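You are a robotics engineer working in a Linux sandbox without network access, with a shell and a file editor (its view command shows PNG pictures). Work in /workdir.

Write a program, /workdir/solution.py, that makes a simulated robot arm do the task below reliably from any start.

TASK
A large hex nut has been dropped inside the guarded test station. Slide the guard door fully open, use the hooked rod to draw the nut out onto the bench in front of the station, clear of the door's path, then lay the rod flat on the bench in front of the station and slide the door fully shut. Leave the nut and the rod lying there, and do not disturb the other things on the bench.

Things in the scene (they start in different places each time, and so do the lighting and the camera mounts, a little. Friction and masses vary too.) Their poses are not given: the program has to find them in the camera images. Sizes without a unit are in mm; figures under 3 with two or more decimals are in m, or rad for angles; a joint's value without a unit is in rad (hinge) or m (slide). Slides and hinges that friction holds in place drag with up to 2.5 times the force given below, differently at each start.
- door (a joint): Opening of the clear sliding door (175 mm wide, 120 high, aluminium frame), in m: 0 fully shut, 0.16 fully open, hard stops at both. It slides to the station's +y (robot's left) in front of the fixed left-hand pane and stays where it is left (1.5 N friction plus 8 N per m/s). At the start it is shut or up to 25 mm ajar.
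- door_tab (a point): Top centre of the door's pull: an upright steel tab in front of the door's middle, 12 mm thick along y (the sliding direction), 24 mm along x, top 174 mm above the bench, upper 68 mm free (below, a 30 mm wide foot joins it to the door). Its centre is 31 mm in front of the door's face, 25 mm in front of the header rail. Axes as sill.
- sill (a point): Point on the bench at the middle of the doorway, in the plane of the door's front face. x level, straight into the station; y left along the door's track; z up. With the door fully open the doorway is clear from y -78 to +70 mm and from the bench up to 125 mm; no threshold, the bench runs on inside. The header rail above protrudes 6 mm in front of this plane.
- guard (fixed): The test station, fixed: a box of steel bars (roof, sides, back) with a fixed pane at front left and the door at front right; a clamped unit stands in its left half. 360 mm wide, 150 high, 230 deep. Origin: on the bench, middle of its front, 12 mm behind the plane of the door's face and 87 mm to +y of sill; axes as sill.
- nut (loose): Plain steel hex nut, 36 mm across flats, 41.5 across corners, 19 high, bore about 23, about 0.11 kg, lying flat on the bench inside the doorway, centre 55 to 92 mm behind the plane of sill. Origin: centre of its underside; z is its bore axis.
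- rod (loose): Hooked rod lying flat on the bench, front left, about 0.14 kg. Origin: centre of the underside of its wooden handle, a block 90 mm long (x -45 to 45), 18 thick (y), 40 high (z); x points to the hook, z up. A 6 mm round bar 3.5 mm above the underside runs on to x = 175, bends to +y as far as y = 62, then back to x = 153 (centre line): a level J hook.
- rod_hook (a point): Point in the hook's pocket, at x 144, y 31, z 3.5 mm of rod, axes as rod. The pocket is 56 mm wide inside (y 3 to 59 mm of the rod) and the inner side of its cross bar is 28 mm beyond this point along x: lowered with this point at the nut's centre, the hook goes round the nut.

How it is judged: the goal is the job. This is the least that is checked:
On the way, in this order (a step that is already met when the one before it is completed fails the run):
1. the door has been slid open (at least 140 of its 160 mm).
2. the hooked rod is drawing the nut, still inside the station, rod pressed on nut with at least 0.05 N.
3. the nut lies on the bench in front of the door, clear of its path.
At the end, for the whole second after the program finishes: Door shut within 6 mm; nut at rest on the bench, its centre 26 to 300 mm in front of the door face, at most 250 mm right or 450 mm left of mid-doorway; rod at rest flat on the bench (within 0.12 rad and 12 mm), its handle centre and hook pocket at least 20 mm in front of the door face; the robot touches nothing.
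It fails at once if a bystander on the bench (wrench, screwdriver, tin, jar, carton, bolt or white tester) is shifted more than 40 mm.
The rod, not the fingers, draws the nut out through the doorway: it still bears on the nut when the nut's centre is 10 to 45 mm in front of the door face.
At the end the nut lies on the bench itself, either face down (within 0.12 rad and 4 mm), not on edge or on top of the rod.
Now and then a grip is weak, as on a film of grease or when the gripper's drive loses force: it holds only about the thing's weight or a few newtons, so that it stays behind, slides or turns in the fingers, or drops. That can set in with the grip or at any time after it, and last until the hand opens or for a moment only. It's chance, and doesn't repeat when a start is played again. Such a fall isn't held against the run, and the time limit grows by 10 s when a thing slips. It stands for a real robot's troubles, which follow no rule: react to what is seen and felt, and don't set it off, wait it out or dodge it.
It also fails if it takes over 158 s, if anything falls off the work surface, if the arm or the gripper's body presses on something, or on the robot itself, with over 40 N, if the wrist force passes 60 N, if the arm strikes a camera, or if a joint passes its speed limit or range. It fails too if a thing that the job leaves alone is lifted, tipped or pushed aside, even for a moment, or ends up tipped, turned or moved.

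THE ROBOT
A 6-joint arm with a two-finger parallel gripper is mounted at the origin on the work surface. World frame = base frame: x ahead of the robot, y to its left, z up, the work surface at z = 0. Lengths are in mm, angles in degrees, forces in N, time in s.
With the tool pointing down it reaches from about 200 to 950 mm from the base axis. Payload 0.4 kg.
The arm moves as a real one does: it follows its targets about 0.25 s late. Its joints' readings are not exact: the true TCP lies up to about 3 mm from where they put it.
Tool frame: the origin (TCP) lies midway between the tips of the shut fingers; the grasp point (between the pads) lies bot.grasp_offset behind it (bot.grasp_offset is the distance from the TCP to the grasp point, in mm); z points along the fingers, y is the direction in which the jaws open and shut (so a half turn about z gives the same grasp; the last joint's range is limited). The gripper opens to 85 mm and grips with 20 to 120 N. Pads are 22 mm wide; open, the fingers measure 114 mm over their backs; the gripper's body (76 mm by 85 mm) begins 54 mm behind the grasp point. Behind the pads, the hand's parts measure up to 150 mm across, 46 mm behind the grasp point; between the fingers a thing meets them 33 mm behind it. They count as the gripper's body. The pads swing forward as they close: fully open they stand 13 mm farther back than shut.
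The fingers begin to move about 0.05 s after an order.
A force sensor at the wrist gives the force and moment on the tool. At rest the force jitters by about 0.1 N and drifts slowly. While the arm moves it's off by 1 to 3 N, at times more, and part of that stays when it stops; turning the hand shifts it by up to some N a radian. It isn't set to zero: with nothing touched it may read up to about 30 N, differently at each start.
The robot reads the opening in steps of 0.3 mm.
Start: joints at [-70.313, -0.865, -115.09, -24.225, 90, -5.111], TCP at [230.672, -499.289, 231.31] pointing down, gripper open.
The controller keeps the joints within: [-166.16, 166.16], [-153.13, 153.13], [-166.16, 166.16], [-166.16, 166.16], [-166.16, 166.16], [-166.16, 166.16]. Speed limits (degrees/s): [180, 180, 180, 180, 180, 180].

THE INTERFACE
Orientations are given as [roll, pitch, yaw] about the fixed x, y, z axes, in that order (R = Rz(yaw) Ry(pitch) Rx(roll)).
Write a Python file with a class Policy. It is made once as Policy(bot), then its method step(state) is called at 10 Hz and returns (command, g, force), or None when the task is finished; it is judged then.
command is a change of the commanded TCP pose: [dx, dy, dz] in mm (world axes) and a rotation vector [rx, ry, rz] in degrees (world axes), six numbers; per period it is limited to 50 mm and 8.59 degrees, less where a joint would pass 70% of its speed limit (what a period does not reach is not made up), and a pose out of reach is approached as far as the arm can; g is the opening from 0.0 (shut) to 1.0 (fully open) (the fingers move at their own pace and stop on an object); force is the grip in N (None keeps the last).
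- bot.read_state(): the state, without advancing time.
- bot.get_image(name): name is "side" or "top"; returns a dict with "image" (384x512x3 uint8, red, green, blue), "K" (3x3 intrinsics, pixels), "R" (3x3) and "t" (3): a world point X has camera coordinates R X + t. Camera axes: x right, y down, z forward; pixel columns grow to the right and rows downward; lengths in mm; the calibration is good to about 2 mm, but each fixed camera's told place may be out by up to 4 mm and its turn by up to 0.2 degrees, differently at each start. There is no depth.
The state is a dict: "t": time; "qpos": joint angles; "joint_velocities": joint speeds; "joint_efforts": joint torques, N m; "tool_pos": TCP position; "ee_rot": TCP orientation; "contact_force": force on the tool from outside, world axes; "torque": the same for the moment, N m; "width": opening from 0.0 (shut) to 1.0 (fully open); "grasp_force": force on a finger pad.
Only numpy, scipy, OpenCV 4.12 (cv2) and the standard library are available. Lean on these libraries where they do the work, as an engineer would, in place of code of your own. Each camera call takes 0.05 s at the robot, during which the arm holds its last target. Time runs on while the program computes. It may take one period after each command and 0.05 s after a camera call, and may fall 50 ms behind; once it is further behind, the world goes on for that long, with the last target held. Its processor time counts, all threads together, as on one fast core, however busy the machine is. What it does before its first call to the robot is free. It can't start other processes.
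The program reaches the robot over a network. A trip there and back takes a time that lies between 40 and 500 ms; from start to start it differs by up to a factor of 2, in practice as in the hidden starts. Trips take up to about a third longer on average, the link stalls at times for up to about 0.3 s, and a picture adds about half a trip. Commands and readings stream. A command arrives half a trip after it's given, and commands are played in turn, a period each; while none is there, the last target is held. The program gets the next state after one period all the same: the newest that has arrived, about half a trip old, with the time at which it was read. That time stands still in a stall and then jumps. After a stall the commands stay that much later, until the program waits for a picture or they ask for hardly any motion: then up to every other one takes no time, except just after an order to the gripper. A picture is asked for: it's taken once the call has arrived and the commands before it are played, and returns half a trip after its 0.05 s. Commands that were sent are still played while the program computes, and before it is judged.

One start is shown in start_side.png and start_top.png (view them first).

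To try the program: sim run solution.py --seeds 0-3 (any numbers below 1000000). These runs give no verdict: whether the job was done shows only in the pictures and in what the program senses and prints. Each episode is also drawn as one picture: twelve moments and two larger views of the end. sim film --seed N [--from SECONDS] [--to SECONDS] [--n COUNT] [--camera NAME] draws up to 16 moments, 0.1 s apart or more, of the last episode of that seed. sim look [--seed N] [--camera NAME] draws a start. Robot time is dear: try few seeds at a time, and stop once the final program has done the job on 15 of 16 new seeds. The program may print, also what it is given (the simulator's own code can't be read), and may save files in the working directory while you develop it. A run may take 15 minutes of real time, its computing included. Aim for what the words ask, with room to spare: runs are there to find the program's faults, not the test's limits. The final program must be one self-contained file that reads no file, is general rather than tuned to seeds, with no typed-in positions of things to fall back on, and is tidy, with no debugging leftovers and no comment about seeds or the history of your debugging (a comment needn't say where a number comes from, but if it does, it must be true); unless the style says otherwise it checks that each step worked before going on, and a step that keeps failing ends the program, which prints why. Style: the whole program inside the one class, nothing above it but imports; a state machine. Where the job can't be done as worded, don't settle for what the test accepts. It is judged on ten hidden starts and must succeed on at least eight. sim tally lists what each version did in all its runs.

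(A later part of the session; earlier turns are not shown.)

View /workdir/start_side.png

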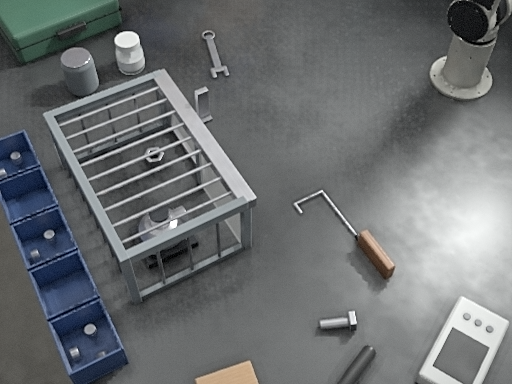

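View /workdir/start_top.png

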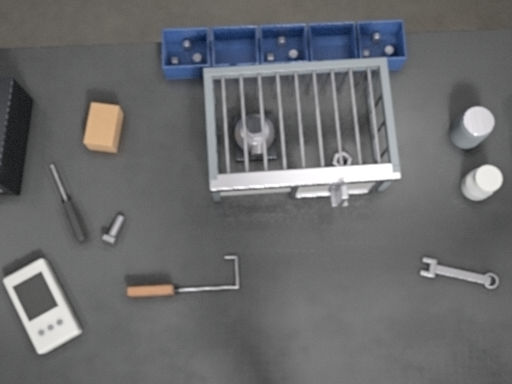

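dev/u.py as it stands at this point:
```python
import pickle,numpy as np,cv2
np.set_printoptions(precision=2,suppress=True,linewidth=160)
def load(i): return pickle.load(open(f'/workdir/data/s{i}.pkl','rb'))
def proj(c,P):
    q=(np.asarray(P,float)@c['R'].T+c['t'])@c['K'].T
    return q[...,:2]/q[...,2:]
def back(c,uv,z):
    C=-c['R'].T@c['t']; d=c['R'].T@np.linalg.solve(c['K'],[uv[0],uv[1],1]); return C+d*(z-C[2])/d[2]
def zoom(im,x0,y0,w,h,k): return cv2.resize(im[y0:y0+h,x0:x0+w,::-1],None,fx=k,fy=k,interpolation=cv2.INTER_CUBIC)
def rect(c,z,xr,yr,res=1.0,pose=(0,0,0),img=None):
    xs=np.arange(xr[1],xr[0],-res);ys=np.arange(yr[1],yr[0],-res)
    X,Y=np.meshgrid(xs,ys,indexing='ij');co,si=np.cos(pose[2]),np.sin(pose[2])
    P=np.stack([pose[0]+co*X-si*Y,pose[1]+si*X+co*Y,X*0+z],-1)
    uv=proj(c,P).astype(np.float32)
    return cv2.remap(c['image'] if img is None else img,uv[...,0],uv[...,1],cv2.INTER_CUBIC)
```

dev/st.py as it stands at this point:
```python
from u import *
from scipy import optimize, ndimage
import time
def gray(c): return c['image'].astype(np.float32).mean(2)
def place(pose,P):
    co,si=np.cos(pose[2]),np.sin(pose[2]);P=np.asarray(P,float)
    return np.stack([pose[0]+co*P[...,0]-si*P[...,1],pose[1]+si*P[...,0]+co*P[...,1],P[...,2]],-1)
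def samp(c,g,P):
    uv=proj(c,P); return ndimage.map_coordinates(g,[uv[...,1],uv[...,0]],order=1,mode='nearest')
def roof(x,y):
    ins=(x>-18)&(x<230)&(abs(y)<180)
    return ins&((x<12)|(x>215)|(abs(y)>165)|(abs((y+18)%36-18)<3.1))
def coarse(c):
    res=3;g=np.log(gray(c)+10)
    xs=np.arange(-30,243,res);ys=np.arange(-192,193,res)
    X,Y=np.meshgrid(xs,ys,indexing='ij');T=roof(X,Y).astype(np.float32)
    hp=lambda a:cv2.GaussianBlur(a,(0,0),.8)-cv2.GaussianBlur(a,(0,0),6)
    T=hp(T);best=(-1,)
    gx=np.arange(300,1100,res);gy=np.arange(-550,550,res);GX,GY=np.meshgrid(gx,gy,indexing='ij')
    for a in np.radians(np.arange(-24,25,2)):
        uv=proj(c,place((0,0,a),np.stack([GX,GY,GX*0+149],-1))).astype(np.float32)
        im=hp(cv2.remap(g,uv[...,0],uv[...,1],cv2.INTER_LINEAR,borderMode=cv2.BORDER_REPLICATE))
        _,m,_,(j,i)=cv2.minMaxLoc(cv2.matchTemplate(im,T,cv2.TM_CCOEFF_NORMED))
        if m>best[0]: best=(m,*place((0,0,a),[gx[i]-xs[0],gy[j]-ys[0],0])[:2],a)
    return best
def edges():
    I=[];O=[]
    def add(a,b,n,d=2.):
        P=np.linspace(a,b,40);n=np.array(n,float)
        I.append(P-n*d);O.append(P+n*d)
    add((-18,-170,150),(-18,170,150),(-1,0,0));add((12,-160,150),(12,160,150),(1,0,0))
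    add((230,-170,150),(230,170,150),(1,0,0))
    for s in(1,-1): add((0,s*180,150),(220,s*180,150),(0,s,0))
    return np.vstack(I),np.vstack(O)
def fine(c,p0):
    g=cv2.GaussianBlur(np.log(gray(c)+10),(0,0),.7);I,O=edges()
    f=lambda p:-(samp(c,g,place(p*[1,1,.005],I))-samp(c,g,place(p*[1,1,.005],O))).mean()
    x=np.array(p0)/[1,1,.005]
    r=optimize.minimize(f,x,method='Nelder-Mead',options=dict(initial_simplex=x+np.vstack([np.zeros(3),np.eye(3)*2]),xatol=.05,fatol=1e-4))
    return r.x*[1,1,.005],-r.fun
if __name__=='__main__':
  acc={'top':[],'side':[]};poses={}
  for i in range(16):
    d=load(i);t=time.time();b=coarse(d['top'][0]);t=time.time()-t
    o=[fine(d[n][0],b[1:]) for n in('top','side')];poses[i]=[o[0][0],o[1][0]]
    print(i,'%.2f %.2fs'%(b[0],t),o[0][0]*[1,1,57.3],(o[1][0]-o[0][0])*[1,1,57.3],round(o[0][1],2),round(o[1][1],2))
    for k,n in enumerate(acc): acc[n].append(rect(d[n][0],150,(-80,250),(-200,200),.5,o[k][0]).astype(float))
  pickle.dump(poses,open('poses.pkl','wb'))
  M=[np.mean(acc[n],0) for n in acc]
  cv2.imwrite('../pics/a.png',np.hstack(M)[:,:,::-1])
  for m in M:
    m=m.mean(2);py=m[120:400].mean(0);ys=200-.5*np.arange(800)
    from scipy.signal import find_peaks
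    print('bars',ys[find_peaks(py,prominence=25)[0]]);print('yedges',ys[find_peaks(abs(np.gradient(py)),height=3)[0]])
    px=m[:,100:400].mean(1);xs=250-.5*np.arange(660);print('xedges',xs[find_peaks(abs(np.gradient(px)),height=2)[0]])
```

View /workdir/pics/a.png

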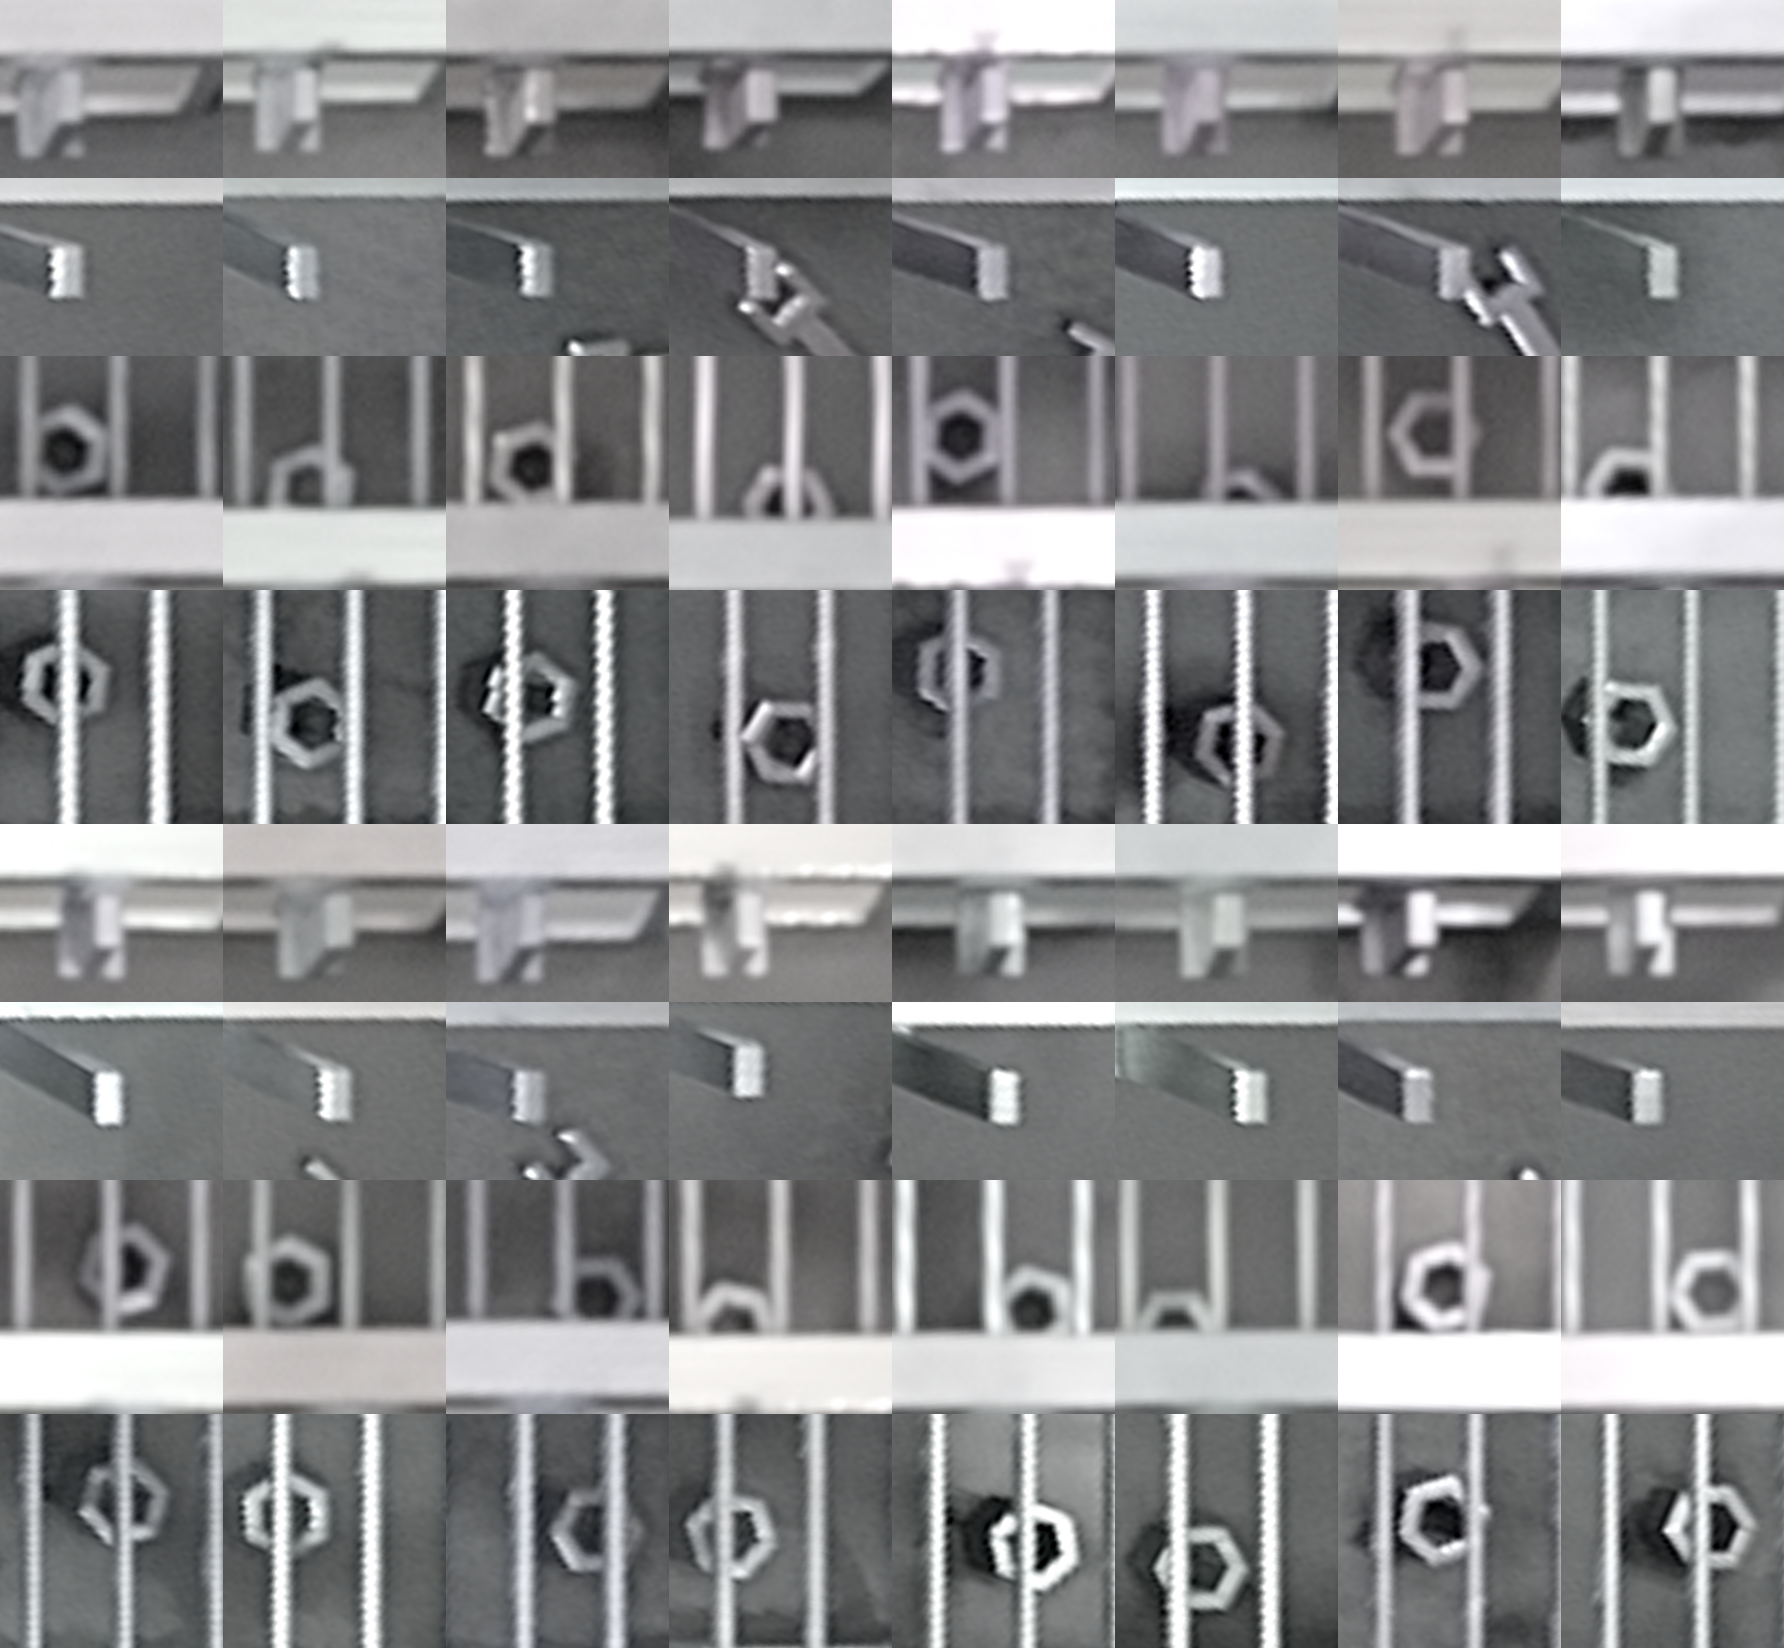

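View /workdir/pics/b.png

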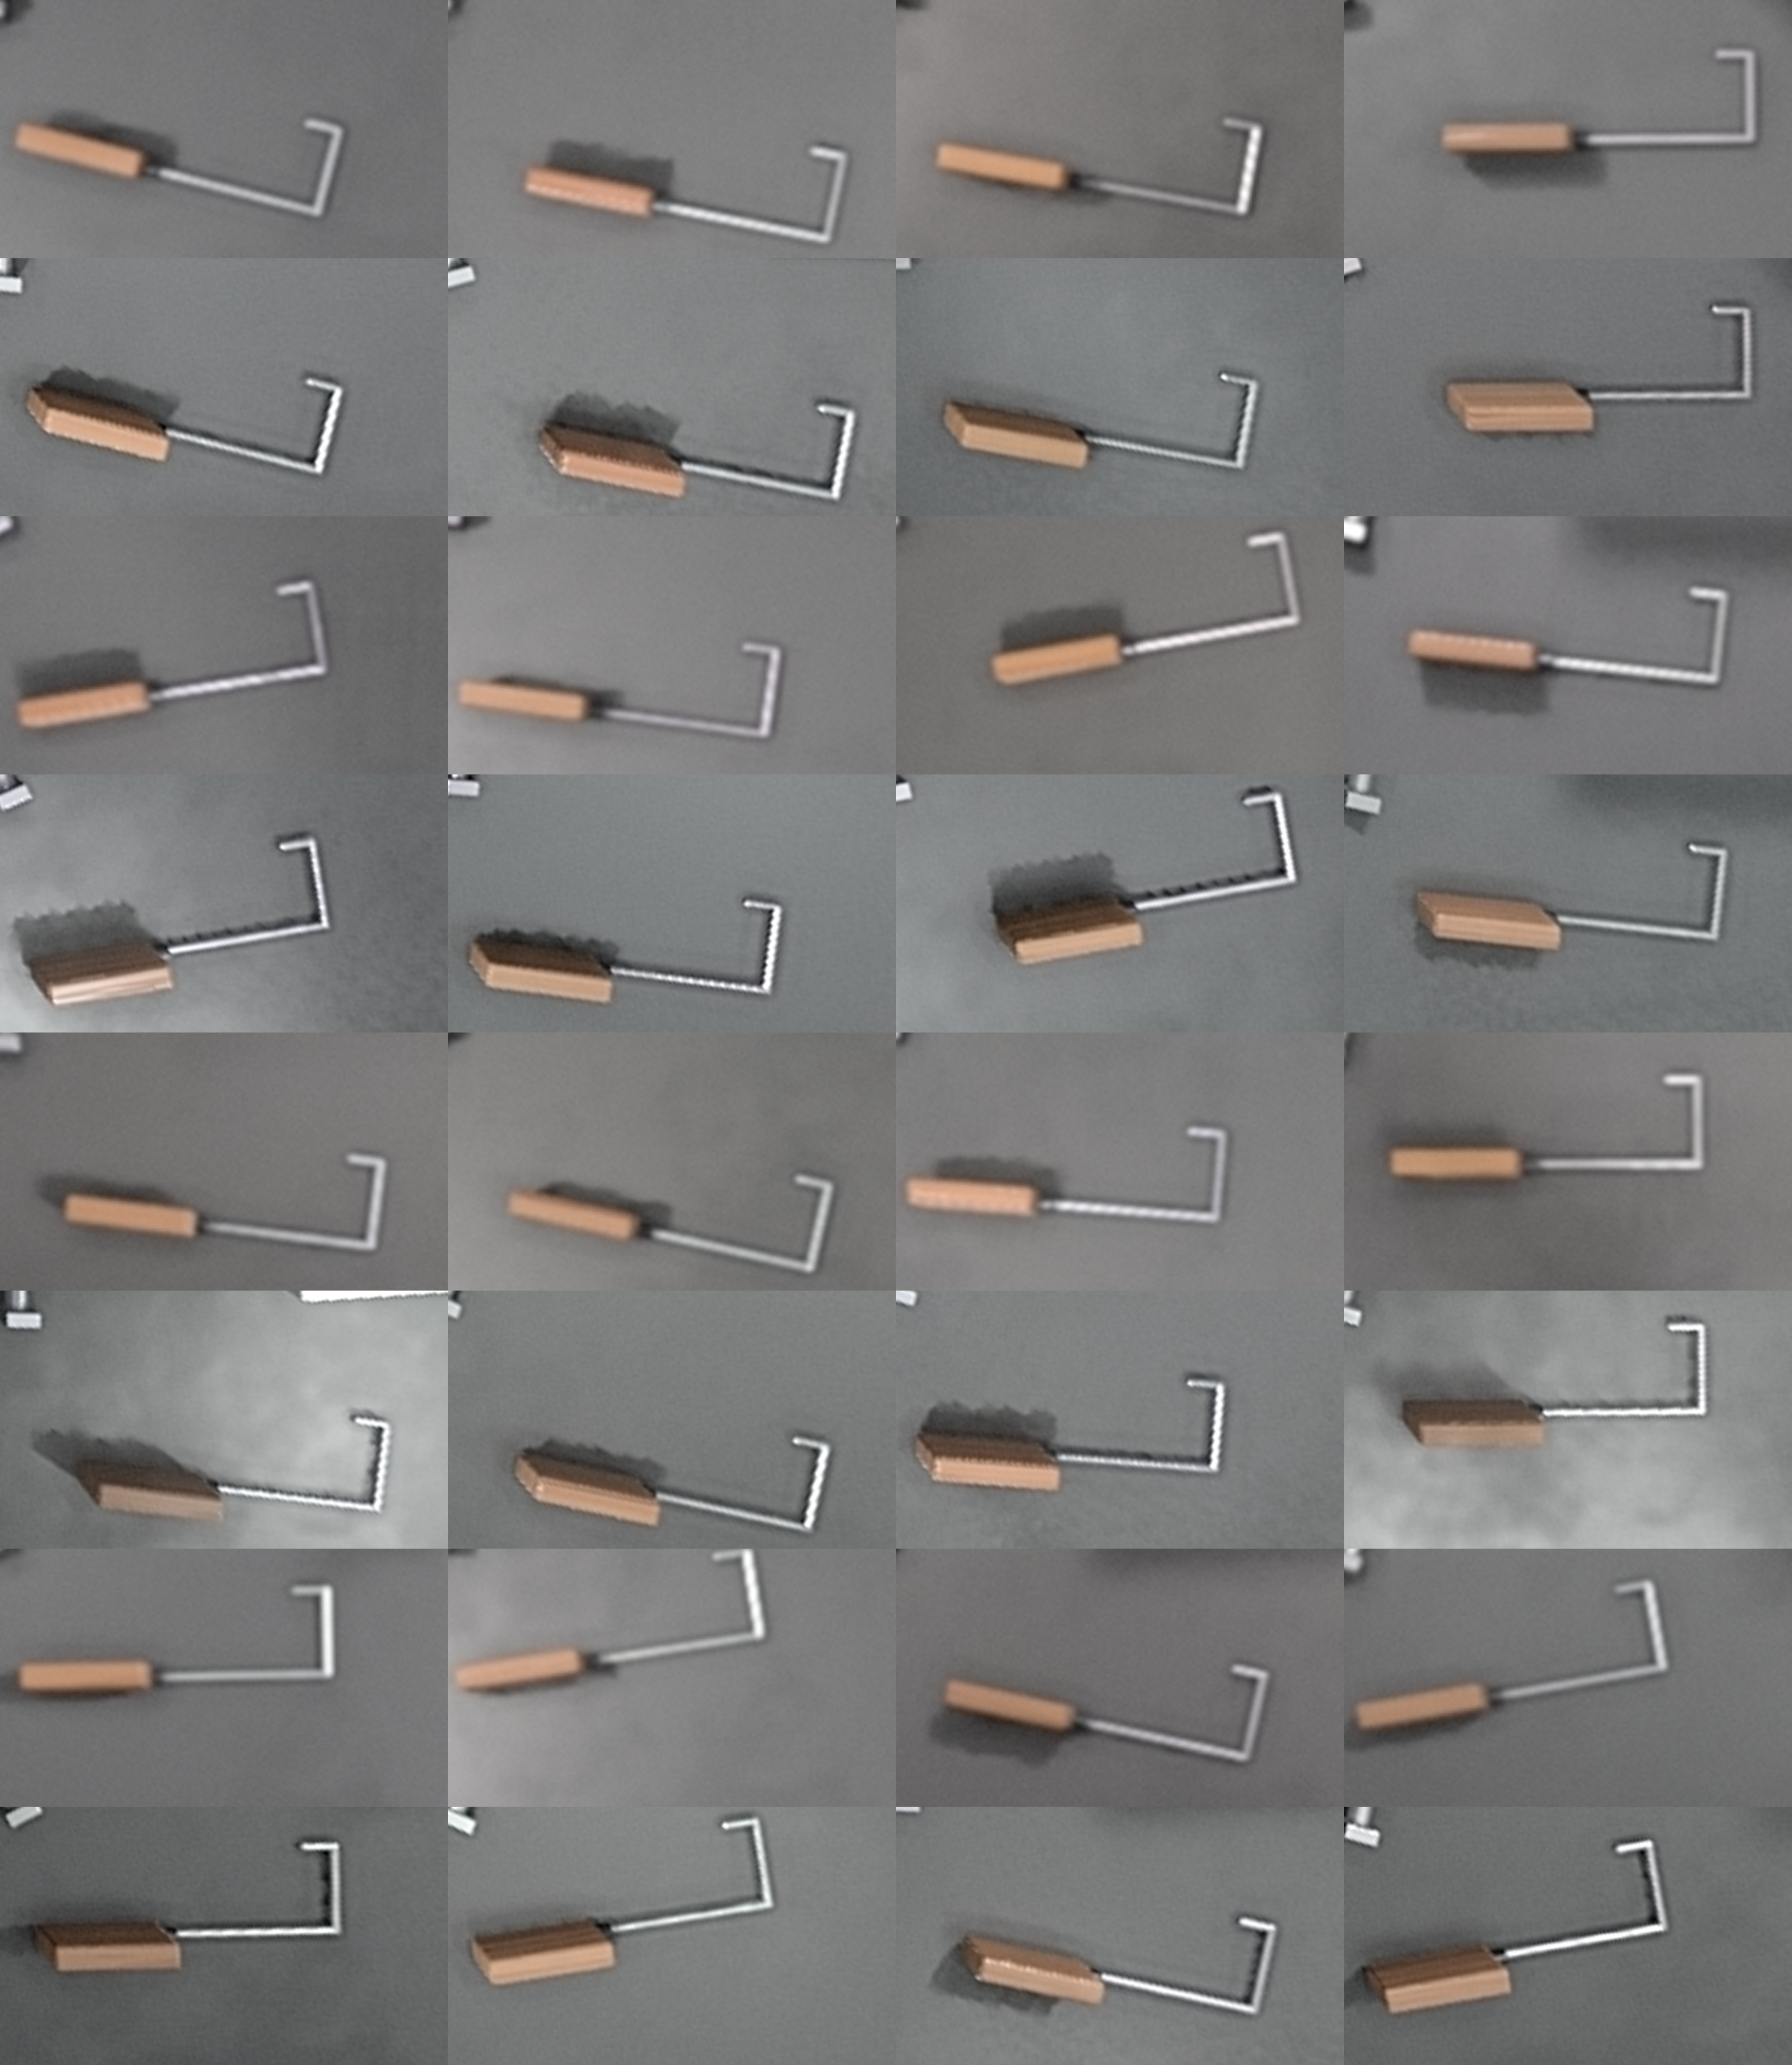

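```bash
cd /workdir; cat > solution.py <<'E'
import cv2
import numpy as np
from scipy import ndimage, optimize
from scipy.spatial.transform import Rotation


class Policy:
    """Opens the guard, rakes the nut out with the hooked rod, lays the rod down and shuts the guard.

    A state machine. Each state is a generator that yields one command per period and returns the
    name of the next state. "survey" looks at the scene and picks what is left to do, so every step
    is checked by sight, and repeated if it did not work.

    Lengths are in mm, angles in degrees, forces in N. Poses are 4x4 matrices in the sill frame
    (x into the station, y along the door's track, z up) unless they are called world poses.
    """

    PERIOD = 0.1
    MAX_TRIES = {"open_door": 4, "grip_rod": 6, "shut_door": 4}

    # Station.
    ROOF_X, ROOF_Y, ROOF_Z = (-6.0, 242.0), (-93.0, 267.0), 150.0
    HEADER_WIDTH, FRAME_WIDTH, HEADER_BOTTOM = 30.0, 16.0, 125.0
    BAR_PITCH, BAR_RADIUS, BAR_Z = 36.0, 3.0, 144.0
    DOORWAY_Y = (-78.0, 70.0)
    DOOR_TRAVEL = 160.0
    TAB_X, TAB_Z, TAB_THICKNESS = -31.0, 174.0, 12.0

    # Nut and rod; the rod's figures are in its own frame.
    NUT_HEIGHT, NUT_RADIUS = 19.0, 21.0
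    ROD_BAR = ((55.0, 0.0), (175.0, 0.0), (175.0, 62.0), (153.0, 62.0))
    ROD_BAR_Z = 3.5
    POCKET = (144.0, 31.0, 3.5)
    HANDLE_THICKNESS, HANDLE_HEIGHT = 18.0, 40.0
    NUT_WHEN_LOWERING = (134.0, 32.0)   # where the nut is as the hook comes down round it
    NUT_WHEN_DRAWING = (153.0, 32.0)    # where it is with the cross bar bearing on it

    # Hand.
    FULL_OPENING, READY_OPENING = 85.0, 50.0
    TAB_FORCE, ROD_FORCE = 25.0, 80.0
    TAB_GRASP_Z, ROD_GRASP_Z = 162.0, 28.0
    ROD_GRASP_X = (-32.0, 10.0)         # stretch of the handle that may be gripped
    LEAN = 20.0                         # the hand leans back from the header while it holds the rod
    HAND_X_LIMIT = -32.0                # nearest the grasp point may then come to the door's face

    # Motion.
    TRAVEL_Z = 235.0                    # grasp point's height that clears the tab and all else
    VIEWPOINT = (-260.0, -240.0)        # where the hand hides nothing from either camera
    CARRY_Z, HOVER_Z, DRAW_Z = 11.0, 28.0, 5.0  # heights of the rod's underside
    NUT_GOAL_X, NUT_CLEAR_X = -120.0, -55.0
    FAST, MEDIUM, SLOW, CREEP = 220.0, 90.0, 45.0, 3.0  # mean speeds, mm/s
    TURN_RATE = 40.0

    class Abort(Exception):
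        """The job cannot go on; the message says why."""

    def __init__(self, bot):
        self.bot = bot
        self.reading = None
        self.target = None              # world pose that the commands so far lead to
        self.opening, self.grip_force = 1.0, None
        self.sill = None                # world pose of the sill
        self.sill_seen_by = {}          # the same as each camera has it, calibration error included
        self.door = self.nut = self.rod = None
        self.door_bias = 0.0            # along the track: where the arm felt a stop, less where it was seen
        self.grasp = None               # pose of the rod in the hand, as taken
        self.held = None                # the same, as last seen
        self.tries = dict.fromkeys(self.MAX_TRIES, 0)
        self.probes = self._make_probes()
        self.state = "find_station"
        self.running = None

    def step(self, state):
        self.reading = state
        if self.target is None:
            self.target = self._tool_world()
        try:
            while self.state != "done":
                if self.running is None:
                    self.running = self._enter(self.state)
                try:
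                    return next(self.running), self.opening, self.grip_force
                except StopIteration as end:
                    self.state, self.running = end.value, None
        except self.Abort as why:
            print(f"Stopped in {self.state} at {state['t']:.0f} s: {why}")
            self.state = "done"
        return None

    def _enter(self, state):
        if state in self.tries:
            self.tries[state] += 1
            if self.tries[state] > self.MAX_TRIES[state]:
                raise self.Abort(f"it has not worked in {self.MAX_TRIES[state]} tries")
        return getattr(self, "_state_" + state)()

    def _say(self, text):
        print(f"{self.reading['t']:5.1f} s  {self.state}: {text}")

    # ------------------------------------------------------------------ states

    def _state_find_station(self):
        for _ in range(3):
            if self._locate_station():
                return "survey"
            yield from self._wait(0.3)
        raise self.Abort("the station is not to be seen")

    def _state_survey(self):
        """Find door, nut and rod, and choose the next step."""
        for _ in range(3):
            views = self._look()
            found = {"door tab": self._locate_door(views), "nut": self._locate_nut(views),
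                     "rod": self._locate_rod(views)}
            missing = [name for name, where in found.items() if where is None]
            if not missing:
                break
            yield from self._wait(0.3)
        else:
            raise self.Abort("cannot find the " + " or the ".join(missing))
        self.door, self.nut, self.rod = found.values()
        self._say(f"door {self.door:.1f} open, nut at {self.nut.round()}, rod at {self.rod[:2, 3].round()}")

        if not self._nut_is_out():
            return "grip_rod" if self.door > self.DOOR_TRAVEL - 4 else "open_door"
        if not self._rod_is_laid():
            return "grip_rod"
        if self.door > 3:
            return "shut_door"
        self._say("the job is done")
        return "done"

    def _state_open_door(self):
        yield from self._slide_door(self.DOOR_TRAVEL, +1)
        return "stand_clear"

    def _state_shut_door(self):
        yield from self._slide_door(0.0, -1)
        return "stand_clear"

    def _state_stand_clear(self):
        """Let go, rise, and move out of the cameras' way."""
        yield from self._release()
        hand = self._hand()
        yield from self._move(self._pose(min(hand[0, 3], self.TAB_X) - 15, hand[1, 3], self.TRAVEL_Z)
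                              @ self._turn_only(hand), self.FAST)
        yield from self._move(self._pose(*self.VIEWPOINT, self.TRAVEL_Z) @ self._downward(), self.FAST)
        yield from self._settle()
        return "survey"

    def _state_grip_rod(self):
        """Take the handle, far enough back that the hook reaches the nut with the hand outside."""
        deepest = max(self.nut[0] - self.NUT_WHEN_LOWERING[0], self.rod[0, 3])
        along = min(self.HAND_X_LIMIT - deepest, self.ROD_GRASP_X[1])
        if along < self.ROD_GRASP_X[0]:
            raise self.Abort("the nut or the rod lies too deep in the station")
        on_handle = self._pose(along, 0, self.ROD_GRASP_Z, pitch=-self.LEAN) @ self._downward()
        hand = self.rod @ on_handle
        above = hand @ self._pose(z=-65)
        high = above.copy()
        high[2, 3] = self.TRAVEL_Z - 60

        self.opening = self.READY_OPENING / self.FULL_OPENING
        yield from self._move(high, self.FAST)
        yield from self._move(above, self.FAST)
        yield from self._settle()
        yield from self._move(hand, self.MEDIUM)
        yield from self._settle()
        if not (yield from self._close_on(self.HANDLE_THICKNESS, self.ROD_FORCE)):
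            self._say("the handle is not between the fingers")
            return "stand_clear"
        self.held = self.grasp = np.linalg.inv(self._hand()) @ self._pose(*(self._hand() - hand)[:3, 3] * [1, 1, 0]) @ self.rod
        return "lift_rod"

    def _state_lift_rod(self):
        """Lift the rod level: just off the bench, or above the nut if that is near."""
        near_nut = np.linalg.norm(self._apply(self.rod, self.POCKET)[:2] - self.nut) < 130
        rod = self._rod_held()
        yield from self._move_rod(self._pose(*rod[:2, 3], self.HOVER_Z if near_nut else self.CARRY_Z,
                                             self._yaw(rod)), self.SLOW)
        if not (yield from self._check_rod()):
            return "put_down"
        if self._nut_is_out():
            return "withdraw"
        return "reach_in" if near_nut else "line_up"

    def _state_line_up(self):
        """Swing the rod about its hook until it points at the nut from in front of the doorway."""
        over = self._rod_over_nut()
        x = min(over[0, 3] - 100, -240)
        yield from self._move_rod(self._pose(x, over[1, 3], self.CARRY_Z), self.MEDIUM)
        yield from self._move_rod(self._pose(x, over[1, 3], self.HOVER_Z), self.SLOW)
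        return "reach_in" if (yield from self._check_rod()) else "put_down"

    def _state_reach_in(self):
        """Pass the hook over the nut, looking first that it will clear it."""
        over = self._rod_over_nut()
        short = self.ROD_BAR[1][0] - self.NUT_WHEN_LOWERING[0] + self.NUT_RADIUS + 10
        for rod in (self._pose(x=-short) @ over, over):
            yield from self._move_rod(rod, self.MEDIUM)
            if not (yield from self._check_rod()):
                return "put_down"
        return "lower_hook"

    def _state_lower_hook(self):
        over = self._rod_over_nut()
        yield from self._move_rod(over, self.SLOW)
        yield from self._move_rod(self._pose(*over[:2, 3], self.DRAW_Z), self.SLOW / 2)
        return "draw_nut" if (yield from self._check_rod()) else "put_down"

    def _state_draw_nut(self):
        y = self._rod_over_nut()[1, 3]
        yield from self._move_rod(self._pose(self.NUT_GOAL_X - self.NUT_WHEN_DRAWING[0], y, self.DRAW_Z), self.SLOW)
        return "unhook" if (yield from self._check_rod()) else "put_down"

    def _state_unhook(self):
        """Ease the hook forward off the nut, then aside."""
        for shift in (self._pose(x=36), self._pose(y=-22)):
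            yield from self._move_rod(shift @ self._rod_held(), self.SLOW)
        return "put_down"

    def _state_withdraw(self):
        """With the nut already out, take the rod to a place beside it."""
        rod = self._rod_held()
        x = self.NUT_GOAL_X - self.NUT_WHEN_LOWERING[0]
        yield from self._move_rod(self._pose(x, rod[1, 3], rod[2, 3], self._yaw(rod)), self.MEDIUM)
        yield from self._move_rod(self._pose(x, self.nut[1] + 60, rod[2, 3]), self.MEDIUM)
        return "put_down"

    def _state_put_down(self):
        """Lower the hand until the rod is felt to rest on something."""
        yield from self._settle()
        height = (self._hand() @ self.grasp)[2, 3]
        felt = yield from self._feel((0, 0, -1), height + 4, 3.0, self._force())
        self._say("the rod is down" if felt else "no touch felt at bench height")
        return "stand_clear"

    def _nut_is_out(self):
        return self.nut[0] < self.NUT_CLEAR_X

    def _rod_is_laid(self):
        bar = self._apply(self.rod, [(*corner, 0) for corner in self.ROD_BAR])
        return bar[:, 0].max() < -20 and bar[:, 2].max() < 7

    def _rod_over_nut(self):
        x, y = self.nut - self.NUT_WHEN_LOWERING
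        y = np.clip(y, self.DOORWAY_Y[0] + 12, self.DOORWAY_Y[1] - self.ROD_BAR[2][1] - 7)
        return self._pose(x, y, self.HOVER_Z)

    def _slide_door(self, stop, sign):
        """Take the tab and slide it until the door is felt to be against the given stop."""
        def at(opening, z):
            return self._pose(self.TAB_X, opening + self.door_bias, z) @ self._downward()

        margin = 9.0
        self.opening = self.READY_OPENING / self.FULL_OPENING
        yield from self._move(at(self.door, self.TRAVEL_Z), self.FAST)
        yield from self._settle()
        yield from self._move(at(self.door, self.TAB_GRASP_Z), self.MEDIUM)
        yield from self._settle()
        free = self._force()
        if not (yield from self._close_on(self.TAB_THICKNESS, self.TAB_FORCE)):
            self._say("the tab is not between the fingers")
            return
        if sign * (stop - self.door) > margin:
            yield from self._move(at(stop - sign * margin, self.TAB_GRASP_Z), self.SLOW)
            yield from self._settle(unloaded=False)
        if (yield from self._feel((0, sign, 0), 2 * margin, 10.0, free)):
            self._say("against the stop")
        else:
            self._say("no stop felt")

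    def _check_rod(self):
        """See whether the rod still sits in the hand as it was taken, and note just where it is."""
        yield from self._settle()
        if abs(self._gap() - self.HANDLE_THICKNESS) > 4:
            self._say("the handle has left the fingers")
            return False
        hand = self._hand()
        rod = self._locate_held_rod(self._look(), hand)
        if rod is None:
            self._say("the hook is not where the hand should have it")
            return False
        shift = self._apply(rod, self.POCKET) - self._apply(hand @ self.grasp, self.POCKET)
        if abs(shift[2]) > 5:
            self._say(f"the rod has slipped, its hook by {shift[2]:.0f} mm in height")
            return False
        self.held = np.linalg.inv(hand) @ rod
        return True

    # ------------------------------------------------------------------ motion

    def _tool_world(self):
        tool = np.eye(4)
        tool[:3, :3] = Rotation.from_euler("xyz", self.reading["ee_rot"], degrees=True).as_matrix()
        tool[:3, 3] = self.reading["tool_pos"]
        return tool

    def _hand(self):
        """Pose of the grasp point that the commands lead to; after _settle, the measured one."""
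        return np.linalg.inv(self.sill) @ self.target @ self._pose(z=-self.bot.grasp_offset)

    def _rod_held(self):
        return self._hand() @ self.held

    def _force(self):
        return self.sill[:3, :3].T @ self.reading["contact_force"]

    def _gap(self):
        return self.reading["width"] * self.FULL_OPENING

    def _command(self, hand):
        """The command that takes the target to this pose of the grasp point."""
        old, self.target = self.target, self.sill @ hand @ self._pose(z=self.bot.grasp_offset)
        turn = Rotation.from_matrix(self.target[:3, :3] @ old[:3, :3].T).as_rotvec(degrees=True)
        return np.r_[self.target[:3, 3] - old[:3, 3], turn]

    def _wait(self, seconds):
        for _ in range(round(seconds / self.PERIOD)):
            yield np.zeros(6)

    def _move(self, goal, speed, pivot=(0, 0, 0)):
        """Move the hand smoothly; the pivot, a point in the hand's frame, goes in a straight line."""
        start = self._hand()
        origin, end = self._apply(start, pivot), self._apply(goal, pivot)
        turn = Rotation.from_matrix(goal[:3, :3] @ start[:3, :3].T).as_rotvec()
        seconds = max(np.linalg.norm(end - origin) / speed, np.degrees(np.linalg.norm(turn)) / self.TURN_RATE)
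        count = int(seconds / self.PERIOD) + 3
        for share in (1 - np.cos(np.pi * np.arange(1, count + 1) / count)) / 2:
            hand = np.eye(4)
            hand[:3, :3] = Rotation.from_rotvec(share * turn).as_matrix() @ start[:3, :3]
            hand[:3, 3] = origin + share * (end - origin) - hand[:3, :3] @ pivot
            yield self._command(hand)

    def _move_rod(self, goal, speed):
        yield from self._move(goal @ np.linalg.inv(self.held), speed, self._apply(self.held, self.POCKET))

    def _until_steady(self, measure, tolerance, least):
        """Wait at least so long, then until a measure has stayed the same over 0.2 s of fresh readings."""
        yield from self._wait(least)
        since, value = self.reading["t"], measure()
        for _ in range(40):
            yield np.zeros(6)
            if np.linalg.norm(measure() - value) > tolerance:
                since, value = self.reading["t"], measure()
            elif self.reading["t"] - since > 0.15:
                return

    def _settle(self, unloaded=True):
        """Wait for the arm to stop. If nothing pushes on it, count further moves from where it stands."""
        yield from self._until_steady(lambda: self.reading["tool_pos"], 0.25, 0.6)
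        if unloaded:
            self.target = self._tool_world()

    def _feel(self, direction, reach, threshold, free):
        """Creep along a direction until the force against it rises above its free value by the threshold."""
        direction = np.array(direction, float)
        stride = self.CREEP * self.PERIOD
        strides = int(reach / stride)
        for count in range(strides + 10):
            if (free - self._force()) @ direction > threshold:
                return True
            yield self._command(self._pose(*direction * stride * (count < strides)) @ self._hand())
        return False

    def _close_on(self, thickness, force):
        self.opening, self.grip_force = 0.0, force
        yield from self._until_steady(self._gap, 0.4, 1.0)
        return abs(self._gap() - thickness) < 4

    def _release(self):
        self.opening = self.READY_OPENING / self.FULL_OPENING
        for _ in range(30):
            if self._gap() > self.READY_OPENING - 10:
                return
            yield np.zeros(6)
        raise self.Abort("the fingers do not open")

    # ------------------------------------------------------------------ geometry

    @staticmethod
    def _pose(x=0.0, y=0.0, z=0.0, yaw=0.0, pitch=0.0):
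        """One pose, or a stack of them if given arrays."""
        x, y, z, yaw, pitch = np.broadcast_arrays(x, y, z, yaw, pitch)
        pose = np.tile(np.eye(4), x.shape + (1, 1))
        pose[..., :3, :3] = Rotation.from_euler("ZY", np.stack([yaw, pitch], -1), degrees=True).as_matrix()
        pose[..., :3, 3] = np.stack([x, y, z], -1)
        return pose

    @staticmethod
    def _apply(pose, points):
        points = np.asarray(points, float)
        if pose.ndim == 2:
            return points @ pose[:3, :3].T + pose[:3, 3]
        return points @ pose[:, :3, :3].transpose(0, 2, 1) + pose[:, None, :3, 3]

    @staticmethod
    def _downward():
        """The hand pointing down with its jaws along y."""
        return np.diag([1.0, -1.0, -1.0, 1.0])

    @staticmethod
    def _turn_only(pose):
        turn = pose.copy()
        turn[:3, 3] = 0
        return turn

    @staticmethod
    def _yaw(pose):
        return np.degrees(np.arctan2(pose[1, 0], pose[0, 0]))

    # ------------------------------------------------------------------ vision

    def _make_probes(self):
        """Each thing's look, as triples of points: one on a bright part of it, two on darker ground."""
        def along(start, end, count, left, right):
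            """Probes on a line, the dark points that far to its left."""
            line = np.linspace(start, end, count)
            dx, dy, _ = line[-1] - line[0]
            normal = np.array([-dy, dx, 0]) / np.hypot(dx, dy)
            return np.stack([line, line + left * normal, line + right * normal])

        (front, back), (right, left), z = self.ROOF_X, self.ROOF_Y, self.ROOF_Z
        inner = front + self.HEADER_WIDTH
        outline = [(front + 2, right + 2, z), (front + 2, left - 2, z), (back - 2, left - 2, z), (back - 2, right + 2, z)]
        roof = [along(outline[i - 1], outline[i], 40, 4, 4) for i in range(4)]
        roof.append(along((inner - 2, left - 20, z), (inner - 2, right + 20, z), 40, 4, 4))
        roof += [along((inner + 15, y, self.BAR_Z), (back - 30, y, self.BAR_Z), 8, 6, -6)
                 for y in np.arange(right + self.BAR_PITCH, left - 1, self.BAR_PITCH)]

        tab = [along((-9, 0, 0), (9, 0, 0), 6, 9, -9), along((-9, 3.5, 0), (9, 3.5, 0), 4, 5, 5),
               along((-9, -3.5, 0), (9, -3.5, 0), 4, -5, -5), along((-9, -4, 0), (-9, 4, 0), 3, 6, 6)]

        angles = np.radians(np.arange(0, 360, 12))
        nut = np.stack([np.c_[r * np.cos(angles), r * np.sin(angles), 0 * angles] for r in (15.5, 8.0, 23.5)])

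        corners = [np.array([*corner, self.ROD_BAR_Z]) for corner in self.ROD_BAR]
        rod = []
        for start, end, count in zip(corners, corners[1:], (22, 16, 4)):
            inset = 5 * (end - start) / np.linalg.norm(end - start)
            rod.append(along(start + inset, end - inset, count, 6.5, -6.5))
        return {"roof": np.hstack(roof), "tab": np.hstack(tab), "nut": nut, "rod": np.hstack(rod)}

    def _picture(self, name, frame):
        """A view: a picture and its projection from the frame whose world pose is given."""
        shot = self.bot.get_image(name)
        projection = shot["K"] @ np.c_[shot["R"], shot["t"]] @ frame
        light = np.log(shot["image"].astype(np.float32).mean(axis=2) + 10)
        return {"colour": shot["image"], "light": cv2.GaussianBlur(light, (0, 0), 0.6), "projection": projection,
                "eye": -np.linalg.solve(projection[:, :3], projection[:, 3])}

    def _look(self):
        return {name: self._picture(name, sill) for name, sill in self.sill_seen_by.items()}

    @staticmethod
    def _sample(view, points):
        """Log brightness at an array (rows, columns, 3) of points."""
        pixel = (points @ view["projection"][:, :3].T + view["projection"][:, 3]).astype(np.float32)
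        return cv2.remap(view["light"], pixel[..., 0] / pixel[..., 2], pixel[..., 1] / pixel[..., 2],
                         cv2.INTER_LINEAR, borderMode=cv2.BORDER_REPLICATE)

    @staticmethod
    def _unproject(view, pixel, z):
        ray = np.linalg.solve(view["projection"][:, :3], [*pixel, 1.0])
        return view["eye"] + ray * (z - view["eye"][2]) / ray[2]

    def _in_roof(self, x, y, grow):
        """Whether points lie within the roof's outline, on its frame, and on its bars."""
        (front, back), (right, left) = self.ROOF_X, self.ROOF_Y
        edge = self.FRAME_WIDTH + grow
        inside = (x > front - grow) & (x < back + grow) & (y > right - grow) & (y < left + grow)
        frame = (x < front + self.HEADER_WIDTH + grow) | (x > back - edge) | (y < right + edge) | (y > left - edge)
        half = self.BAR_PITCH / 2
        bars = np.abs((y - right + half) % self.BAR_PITCH - half) < self.BAR_RADIUS + grow
        return inside & frame, inside & bars

    def _hidden(self, view, points):
        """Whether the station's roof stands between the camera and points below it."""
        ray = view["eye"] - points

        def crossing(z):
            share = (z - points[..., 2]) / ray[..., 2]
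            return self._in_roof(points[..., 0] + share * ray[..., 0], points[..., 1] + share * ray[..., 1], 2.5)

        return crossing(self.ROOF_Z)[0] | crossing(self.HEADER_BOTTOM + 9)[0] | crossing(self.BAR_Z)[1]

    def _match(self, views, thing, poses):
        """How well the pictures show the thing at each of the poses: up to 1, and 0 on plain ground."""
        probes = self.probes[thing]
        points = self._apply(poses, probes.reshape(-1, 3))
        total, seen = 0.0, 0.3 * probes.shape[1]
        for view in views.values():
            light = self._sample(view, points).reshape(len(poses), 3, -1)
            contrast = np.tanh((light[:, 0] - light[:, 1:].max(axis=1)) / 0.35)
            visible = np.ones(contrast.shape, bool)
            if thing in ("nut", "rod"):
                visible = ~self._hidden(view, points).reshape(light.shape).any(axis=1)
            total, seen = total + (contrast * visible).sum(axis=1), seen + visible.sum(axis=1)
        return total / seen

    def _fit(self, views, thing, place, axes):
        """Best match over the grid of place()'s arguments, refined. Returns the arguments and the score."""
        grid = np.stack(np.meshgrid(*axes), -1).reshape(-1, len(axes))
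        start = grid[self._match(views, thing, place(*grid.T)).argmax()]
        simplex = start + np.vstack([np.zeros(len(axes)), np.diag([axis[1] - axis[0] for axis in axes]) / 2])
        best = optimize.minimize(lambda p: -self._match(views, thing, place(*p[:, None]))[0], start, method="Nelder-Mead",
                                 options={"initial_simplex": simplex, "xatol": 0.05, "fatol": 1e-3, "maxfev": 120})
        return best.x, -best.fun

    @staticmethod
    def _around(centre, span, step):
        return centre + np.arange(-span, span + step / 2, step)

    def _locate_station(self):
        """Find the roof in each camera's picture, which also ties the two cameras to each other."""
        views = {name: self._picture(name, np.eye(4)) for name in ("top", "side")}
        x, y, yaw = self._search_roof(views["top"])
        fits = []
        for name, view in views.items():
            fit, score = self._fit({name: view}, "roof", lambda x, y, yaw: self._pose(x, y, 0, yaw),
                                   [self._around(x, 14, 2), self._around(y, 14, 2), self._around(yaw, 1.5, 0.5)])
            if score < 0.3:
                return False
            self.sill_seen_by[name] = self._pose(fit[0], fit[1], 0, fit[2])
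            fits.append(fit)
        x, y, yaw = np.mean(fits, axis=0)
        self.sill = self._pose(x, y, 0, yaw)
        self._say(f"sill at ({x:.0f}, {y:.0f}), turned {yaw:.1f}")
        return True

    def _search_roof(self, view):
        """Rough world x, y and yaw of the sill, from a search of the arm's reach for the roof's pattern."""
        def detail(image):
            return cv2.GaussianBlur(image, (0, 0), 0.8) - cv2.GaussianBlur(image, (0, 0), 6)

        cell = 3.0
        corner = np.array([self.ROOF_X[0], self.ROOF_Y[0]]) - 12
        x, y = np.mgrid[corner[0]:self.ROOF_X[1] + 12:cell, corner[1]:self.ROOF_Y[1] + 12:cell]
        pattern = detail(np.logical_or(*self._in_roof(x, y, 0.1)).astype(np.float32))
        x, y = np.mgrid[300:1100:cell, -550:550:cell]
        plane = np.stack([x, y, np.full_like(x, self.ROOF_Z)], -1)
        candidates = []
        for yaw in range(-24, 25, 2):
            turn = self._pose(yaw=yaw)
            plan = detail(self._sample(view, self._apply(turn, plane)))
            _, score, _, (column, row) = cv2.minMaxLoc(cv2.matchTemplate(plan, pattern, cv2.TM_CCOEFF_NORMED))
            candidates.append((score, *self._apply(turn, plane[row, column] - [*corner, 0])[:2], yaw))
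        return max(candidates)[1:]

    def _locate_door(self, views):
        """The door's opening, from the top of its tab."""
        (opening,), score = self._fit(views, "tab", lambda y: self._pose(self.TAB_X, y, self.TAB_Z),
                                      [np.arange(-6, self.DOOR_TRAVEL + 6)])
        return opening if score > 0.15 else None

    def _locate_nut(self, views):
        """The nut's x and y, in line with the doorway, inside or out."""
        place, score = self._fit(views, "nut", lambda x, y: self._pose(x, y, self.NUT_HEIGHT),
                                 [np.arange(-220, 190, 2.5), np.arange(*self.DOORWAY_Y, 2.5)])
        return place if score > 0.25 else None

    def _locate_rod(self, views):
        """The pose of the rod at rest: a wood-coloured patch with the hooked bar at one end."""
        def place(x, y, yaw, pitch=0.0):
            return self._pose(x, y, 45 * np.abs(np.radians(pitch)), yaw, pitch)

        top = views["top"]
        red, _, blue = cv2.split(top["colour"].astype(np.float32))
        labels, count = ndimage.label(red - blue > 0.17 * (red + blue) + 5)
        fits = []
        for label in 1 + np.flatnonzero(np.bincount(labels.ravel())[1:] > 100):
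            box = cv2.boxPoints(cv2.minAreaRect(cv2.findNonZero((labels == label).astype(np.uint8))))
            box = np.array([self._unproject(top, corner, 0.75 * self.HANDLE_HEIGHT)[:2] for corner in box])
            short, long = sorted((box[1] - box[0], box[2] - box[1]), key=np.linalg.norm)
            if not 60 < np.linalg.norm(long) < 125 or np.linalg.norm(short) > 50:
                continue
            x, y = box.mean(axis=0)
            for dx, dy in (long, -long):
                fits.append(self._fit(views, "rod", place, [self._around(x, 10, 2.5), self._around(y, 10, 2.5),
                                                            self._around(np.degrees(np.arctan2(dy, dx)), 6, 1)]))
        if not fits:
            return None
        (x, y, yaw), _ = max(fits, key=lambda fit: fit[1])
        fit, score = self._fit(views, "rod", place, [self._around(x, 8, 2), self._around(y, 8, 2),
                                                     self._around(yaw, 2, 1), np.arange(-7, 1, 1.0)])
        return place(*fit) if score > 0.25 else None

    def _locate_held_rod(self, views, hand):
        """The pose of the rod in the hand: shifted a little, and perhaps turned between the pads."""
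        def place(dx, dy, pitch):
            return self._pose(dx, dy) @ hand @ self._pose(pitch=-pitch) @ self.grasp

        fit, score = self._fit(views, "rod", place,
                               [self._around(0, 14, 2), self._around(0, 12, 2), np.arange(-9, 13, 0.75)])
        return place(*fit) if score > 0.25 else None
E
cd dev; cat > vt.py <<'E'
import sys,time;sys.path.insert(0,'..')
from u import *
from solution import Policy
class Bot:
    grasp_offset=18.7
    def __init__(s,d,k=0): s.d=d;s.k=k
    def get_image(s,n): return s.d[n][s.k]
class P(Policy):
    def _fit(s,v,t,p,a):
        r=super()._fit(v,t,p,a); s.log.append((t,r[0],round(r[1],2))); return r
    def _say(s,t): pass
if __name__=='__main__':
  for i in range(16):
    p=P(Bot(load(i)));p.log=[];t=time.process_time()
    p._locate_station();t1=time.process_time();v=p._look();d=p._locate_door(v);n=p._locate_nut(v);r=p._locate_rod(v);t2=time.process_time()
    L=p.log;p.log=[]
    one=[p._fit({k:v[k]},'rod',lambda x,y,a:p._pose(x,y,0,a),[p._around(r[0,3],4,2),p._around(r[1,3],4,2),p._around(p._yaw(r),1,1)])[0] for k in v]
    nn=[p._locate_nut({k:v[k]}) for k in v]; dd=[p._locate_door({k:v[k]}) for k in v]
    print(i,'%.2f %.2f'%(t1-t,t2-t1),'roof',L[0][2],L[1][2],L[1][1]-L[0][1],'tab',*L[2][1:],'nut',*L[3][1:],'rod',*L[-1][1:],[l[2] for l in L[4:-1]])
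    print('      rod top-side',one[0]-one[1],'nut',nn,'door',np.array(dd,float))
E
python3 vt.py
```

```text
0 0.32 0.40 roof 0.61 0.6 [-0.1   3.24  0.13] tab [26.5] 0.57 nut [85.43 21.74] 0.67 rod [-234.99  408.2   -97.42   -0.5 ] 0.73 [np.float64(0.72), np.float64(0.05)]
      rod top-side [-0.02  4.84 -0.28] nut [array([84.75, 20.69]), array([85.53, 21.88])] door [26.75 26.28]
1 0.23 0.37 roof 0.59 0.62 [ 2.36 -4.3  -0.02] tab [20.81] 0.55 nut [67.11 11.22] 0.65 rod [-203.59  303.77  -99.29   -0.9 ] 0.74 [np.float64(0.72), np.float64(-0.01)]
      rod top-side [ 1.67  2.94 -0.18] nut [array([68.06, 10.3 ]), array([67.54,  7.67])] door [20.69 20.91]
2 0.22 0.39 roof 0.63 0.62 [ 1.59  3.81 -0.04] tab [16.56] 0.68 nut [77.67 11.12] 0.68 rod [-223.39  389.36  -94.1    -0.29] 0.67 [np.float64(0.66), np.float64(-0.04)]
      rod top-side [-1.47  2.51  0.46] nut [array([79.56, 11.11]), array([77.69, 11.6 ])] door [16.94 15.88]
3 0.20 0.33 roof 0.64 0.6 [ 1.03  3.5  -0.16] tab [15.5] 0.6 nut [59.87 -4.77] 0.65 rod [-155.74  384.58  -90.54   -0.75] 0.71 [np.float64(0.69), np.float64(-0.01)]
      rod top-side [ 1.74  1.98 -0.35] nut [array([59.97, -5.09]), array([59.84, -0.94])] door [15.5  14.09]
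4 0.19 0.32 roof 0.61 0.65 [3.23 0.39 0.26] tab [11.38] 0.64 nut [91.35 20.09] 0.64 rod [-235.25  403.1   -76.57   -0.55] 0.77 [np.float64(0.76), np.float64(-0.0)]
      rod top-side [ 0.76  1.64 -0.14] nut [array([91.56, 21.58]), array([91.14, 20.01])] door [11.88 11.25]
5 0.19 0.33 roof 0.56 0.65 [3.15 0.42 0.22] tab [16.44] 0.59 nut [58.93 -4.71] 0.58 rod [-241.99  350.98  -94.37   -0.82] 0.7 [np.float64(0.68), np.float64(-0.07)]
      rod top-side [1.03 1.87 0.18] nut [array([59.58, -2.61]), array([59.01, -7.93])] door [16.94 15.62]
6 0.21 0.32 roof 0.6 0.69 [-1.09  2.54 -0.21] tab [4.03] 0.55 nut [92.37  6.45] 0.72 rod [-193.75  360.89  -78.04   -0.23] 0.78 [np.float64(0.78), np.float64(-0.01)]
      rod top-side [0.28 0.52 0.09] nut [array([92.05,  5.96]), array([92.82,  6.44])] door [4.28 3.78]
7 0.20 0.32 roof 0.55 0.64 [2.43 0.97 0.06] tab [11.12] 0.76 nut [66.74 19.86] 0.65 rod [-197.65  299.95  -92.21   -0.57] 0.75 [np.float64(0.74), np.float64(0.03)]
      rod top-side [1.17 1.12 0.2 ] nut [array([67.05, 18.37]), array([66.75, 19.87])] door [11.62 10.69]
8 0.21 0.35 roof 0.61 0.66 [-1.54 -3.2   0.01] tab [9.19] 0.67 nut [87.16 -5.45] 0.7 rod [-189.64  316.32 -100.71   -0.77] 0.64 [np.float64(0.61), np.float64(-0.02)]
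      rod top-side [ 2.27  1.6  -0.1 ] nut [array([87.14, -6.24]), array([86.64, -5.4 ])] door [9.88 8.62]
9 0.22 0.36 roof 0.59 0.55 [-1.38  5.67  0.31] tab [5.41] 0.6 nut [82.11 21.92] 0.7 rod [-210.35  412.19 -106.3    -0.28] 0.73 [np.float64(0.73), np.float64(-0.01)]
      rod top-side [-0.21  4.37 -0.15] nut [array([82.26, 21.81]), array([81.42, 22.61])] door [4.91 5.78]
10 0.21 0.36 roof 0.59 0.6 [5.93 2.53 0.08] tab [19.38] 0.51 nut [ 74.42 -17.07] 0.66 rod [-245.68  424.21  -89.68   -0.42] 0.74 [np.float64(0.73), np.float64(-0.06)]
      rod top-side [ 0.94  1.64 -0.2 ] nut [array([ 73.69, -17.04]), array([ 74.73, -17.4 ])] door [18.66 19.62]
11 0.22 0.39 roof 0.58 0.67 [ 9.76 -1.77  0.18] tab [21.56] 0.66 nut [60.56 21.38] 0.62 rod [-184.71  359.82  -83.17   -0.55] 0.73 [np.float64(0.72), np.float64(0.0)]
      rod top-side [ 1.74  1.2  -0.31] nut [array([60.15, 21.99]), array([61.11, 21.38])] door [21.81 20.94]
12 0.23 0.40 roof 0.62 0.56 [ 1.8  -5.04  0.02] tab [6.5] 0.7 nut [ 69.14 -13.4 ] 0.62 rod [-178.66  320.75  -84.34   -0.49] 0.79 [np.float64(0.79), np.float64(-0.05)]
      rod top-side [0.17 1.33 0.04] nut [array([ 68.5 , -12.89]), array([ 69.29, -14.99])] door [6.31 7.06]
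13 0.20 0.33 roof 0.58 0.66 [-6.17 -3.92  0.1 ] tab [6.38] 0.66 nut [58.34 22.  ] 0.67 rod [-203.81  344.84  -77.4    -1.21] 0.73 [np.float64(0.67), np.float64(-0.02)]
      rod top-side [1.88 2.66 0.02] nut [array([58.65, 21.92]), array([57.44, 22.26])] door [6.53 5.94]
14 0.25 0.36 roof 0.55 0.66 [ 4.07 -4.97 -0.03] tab [20.94] 0.72 nut [79.6  0.6] 0.72 rod [-180.56  414.39 -107.18   -0.55] 0.76 [np.float64(0.75), np.float64(-0.06)]
      rod top-side [0.3  1.96 0.08] nut [array([79.36,  1.05]), array([79.72,  0.59])] door [20.59 21.38]
15 0.20 0.35 roof 0.56 0.63 [-0.92 -0.27  0.06] tab [17.56] 0.7 nut [ 77.24 -17.83] 0.63 rod [-231.02  335.67  -73.88   -0.02] 0.78 [np.float64(0.78), np.float64(-0.01)]
      rod top-side [-0.05 -0.09  0.12] nut [array([ 77.47, -20.06]), array([ 76.99, -17.81])] door [16.7  18.56]
```

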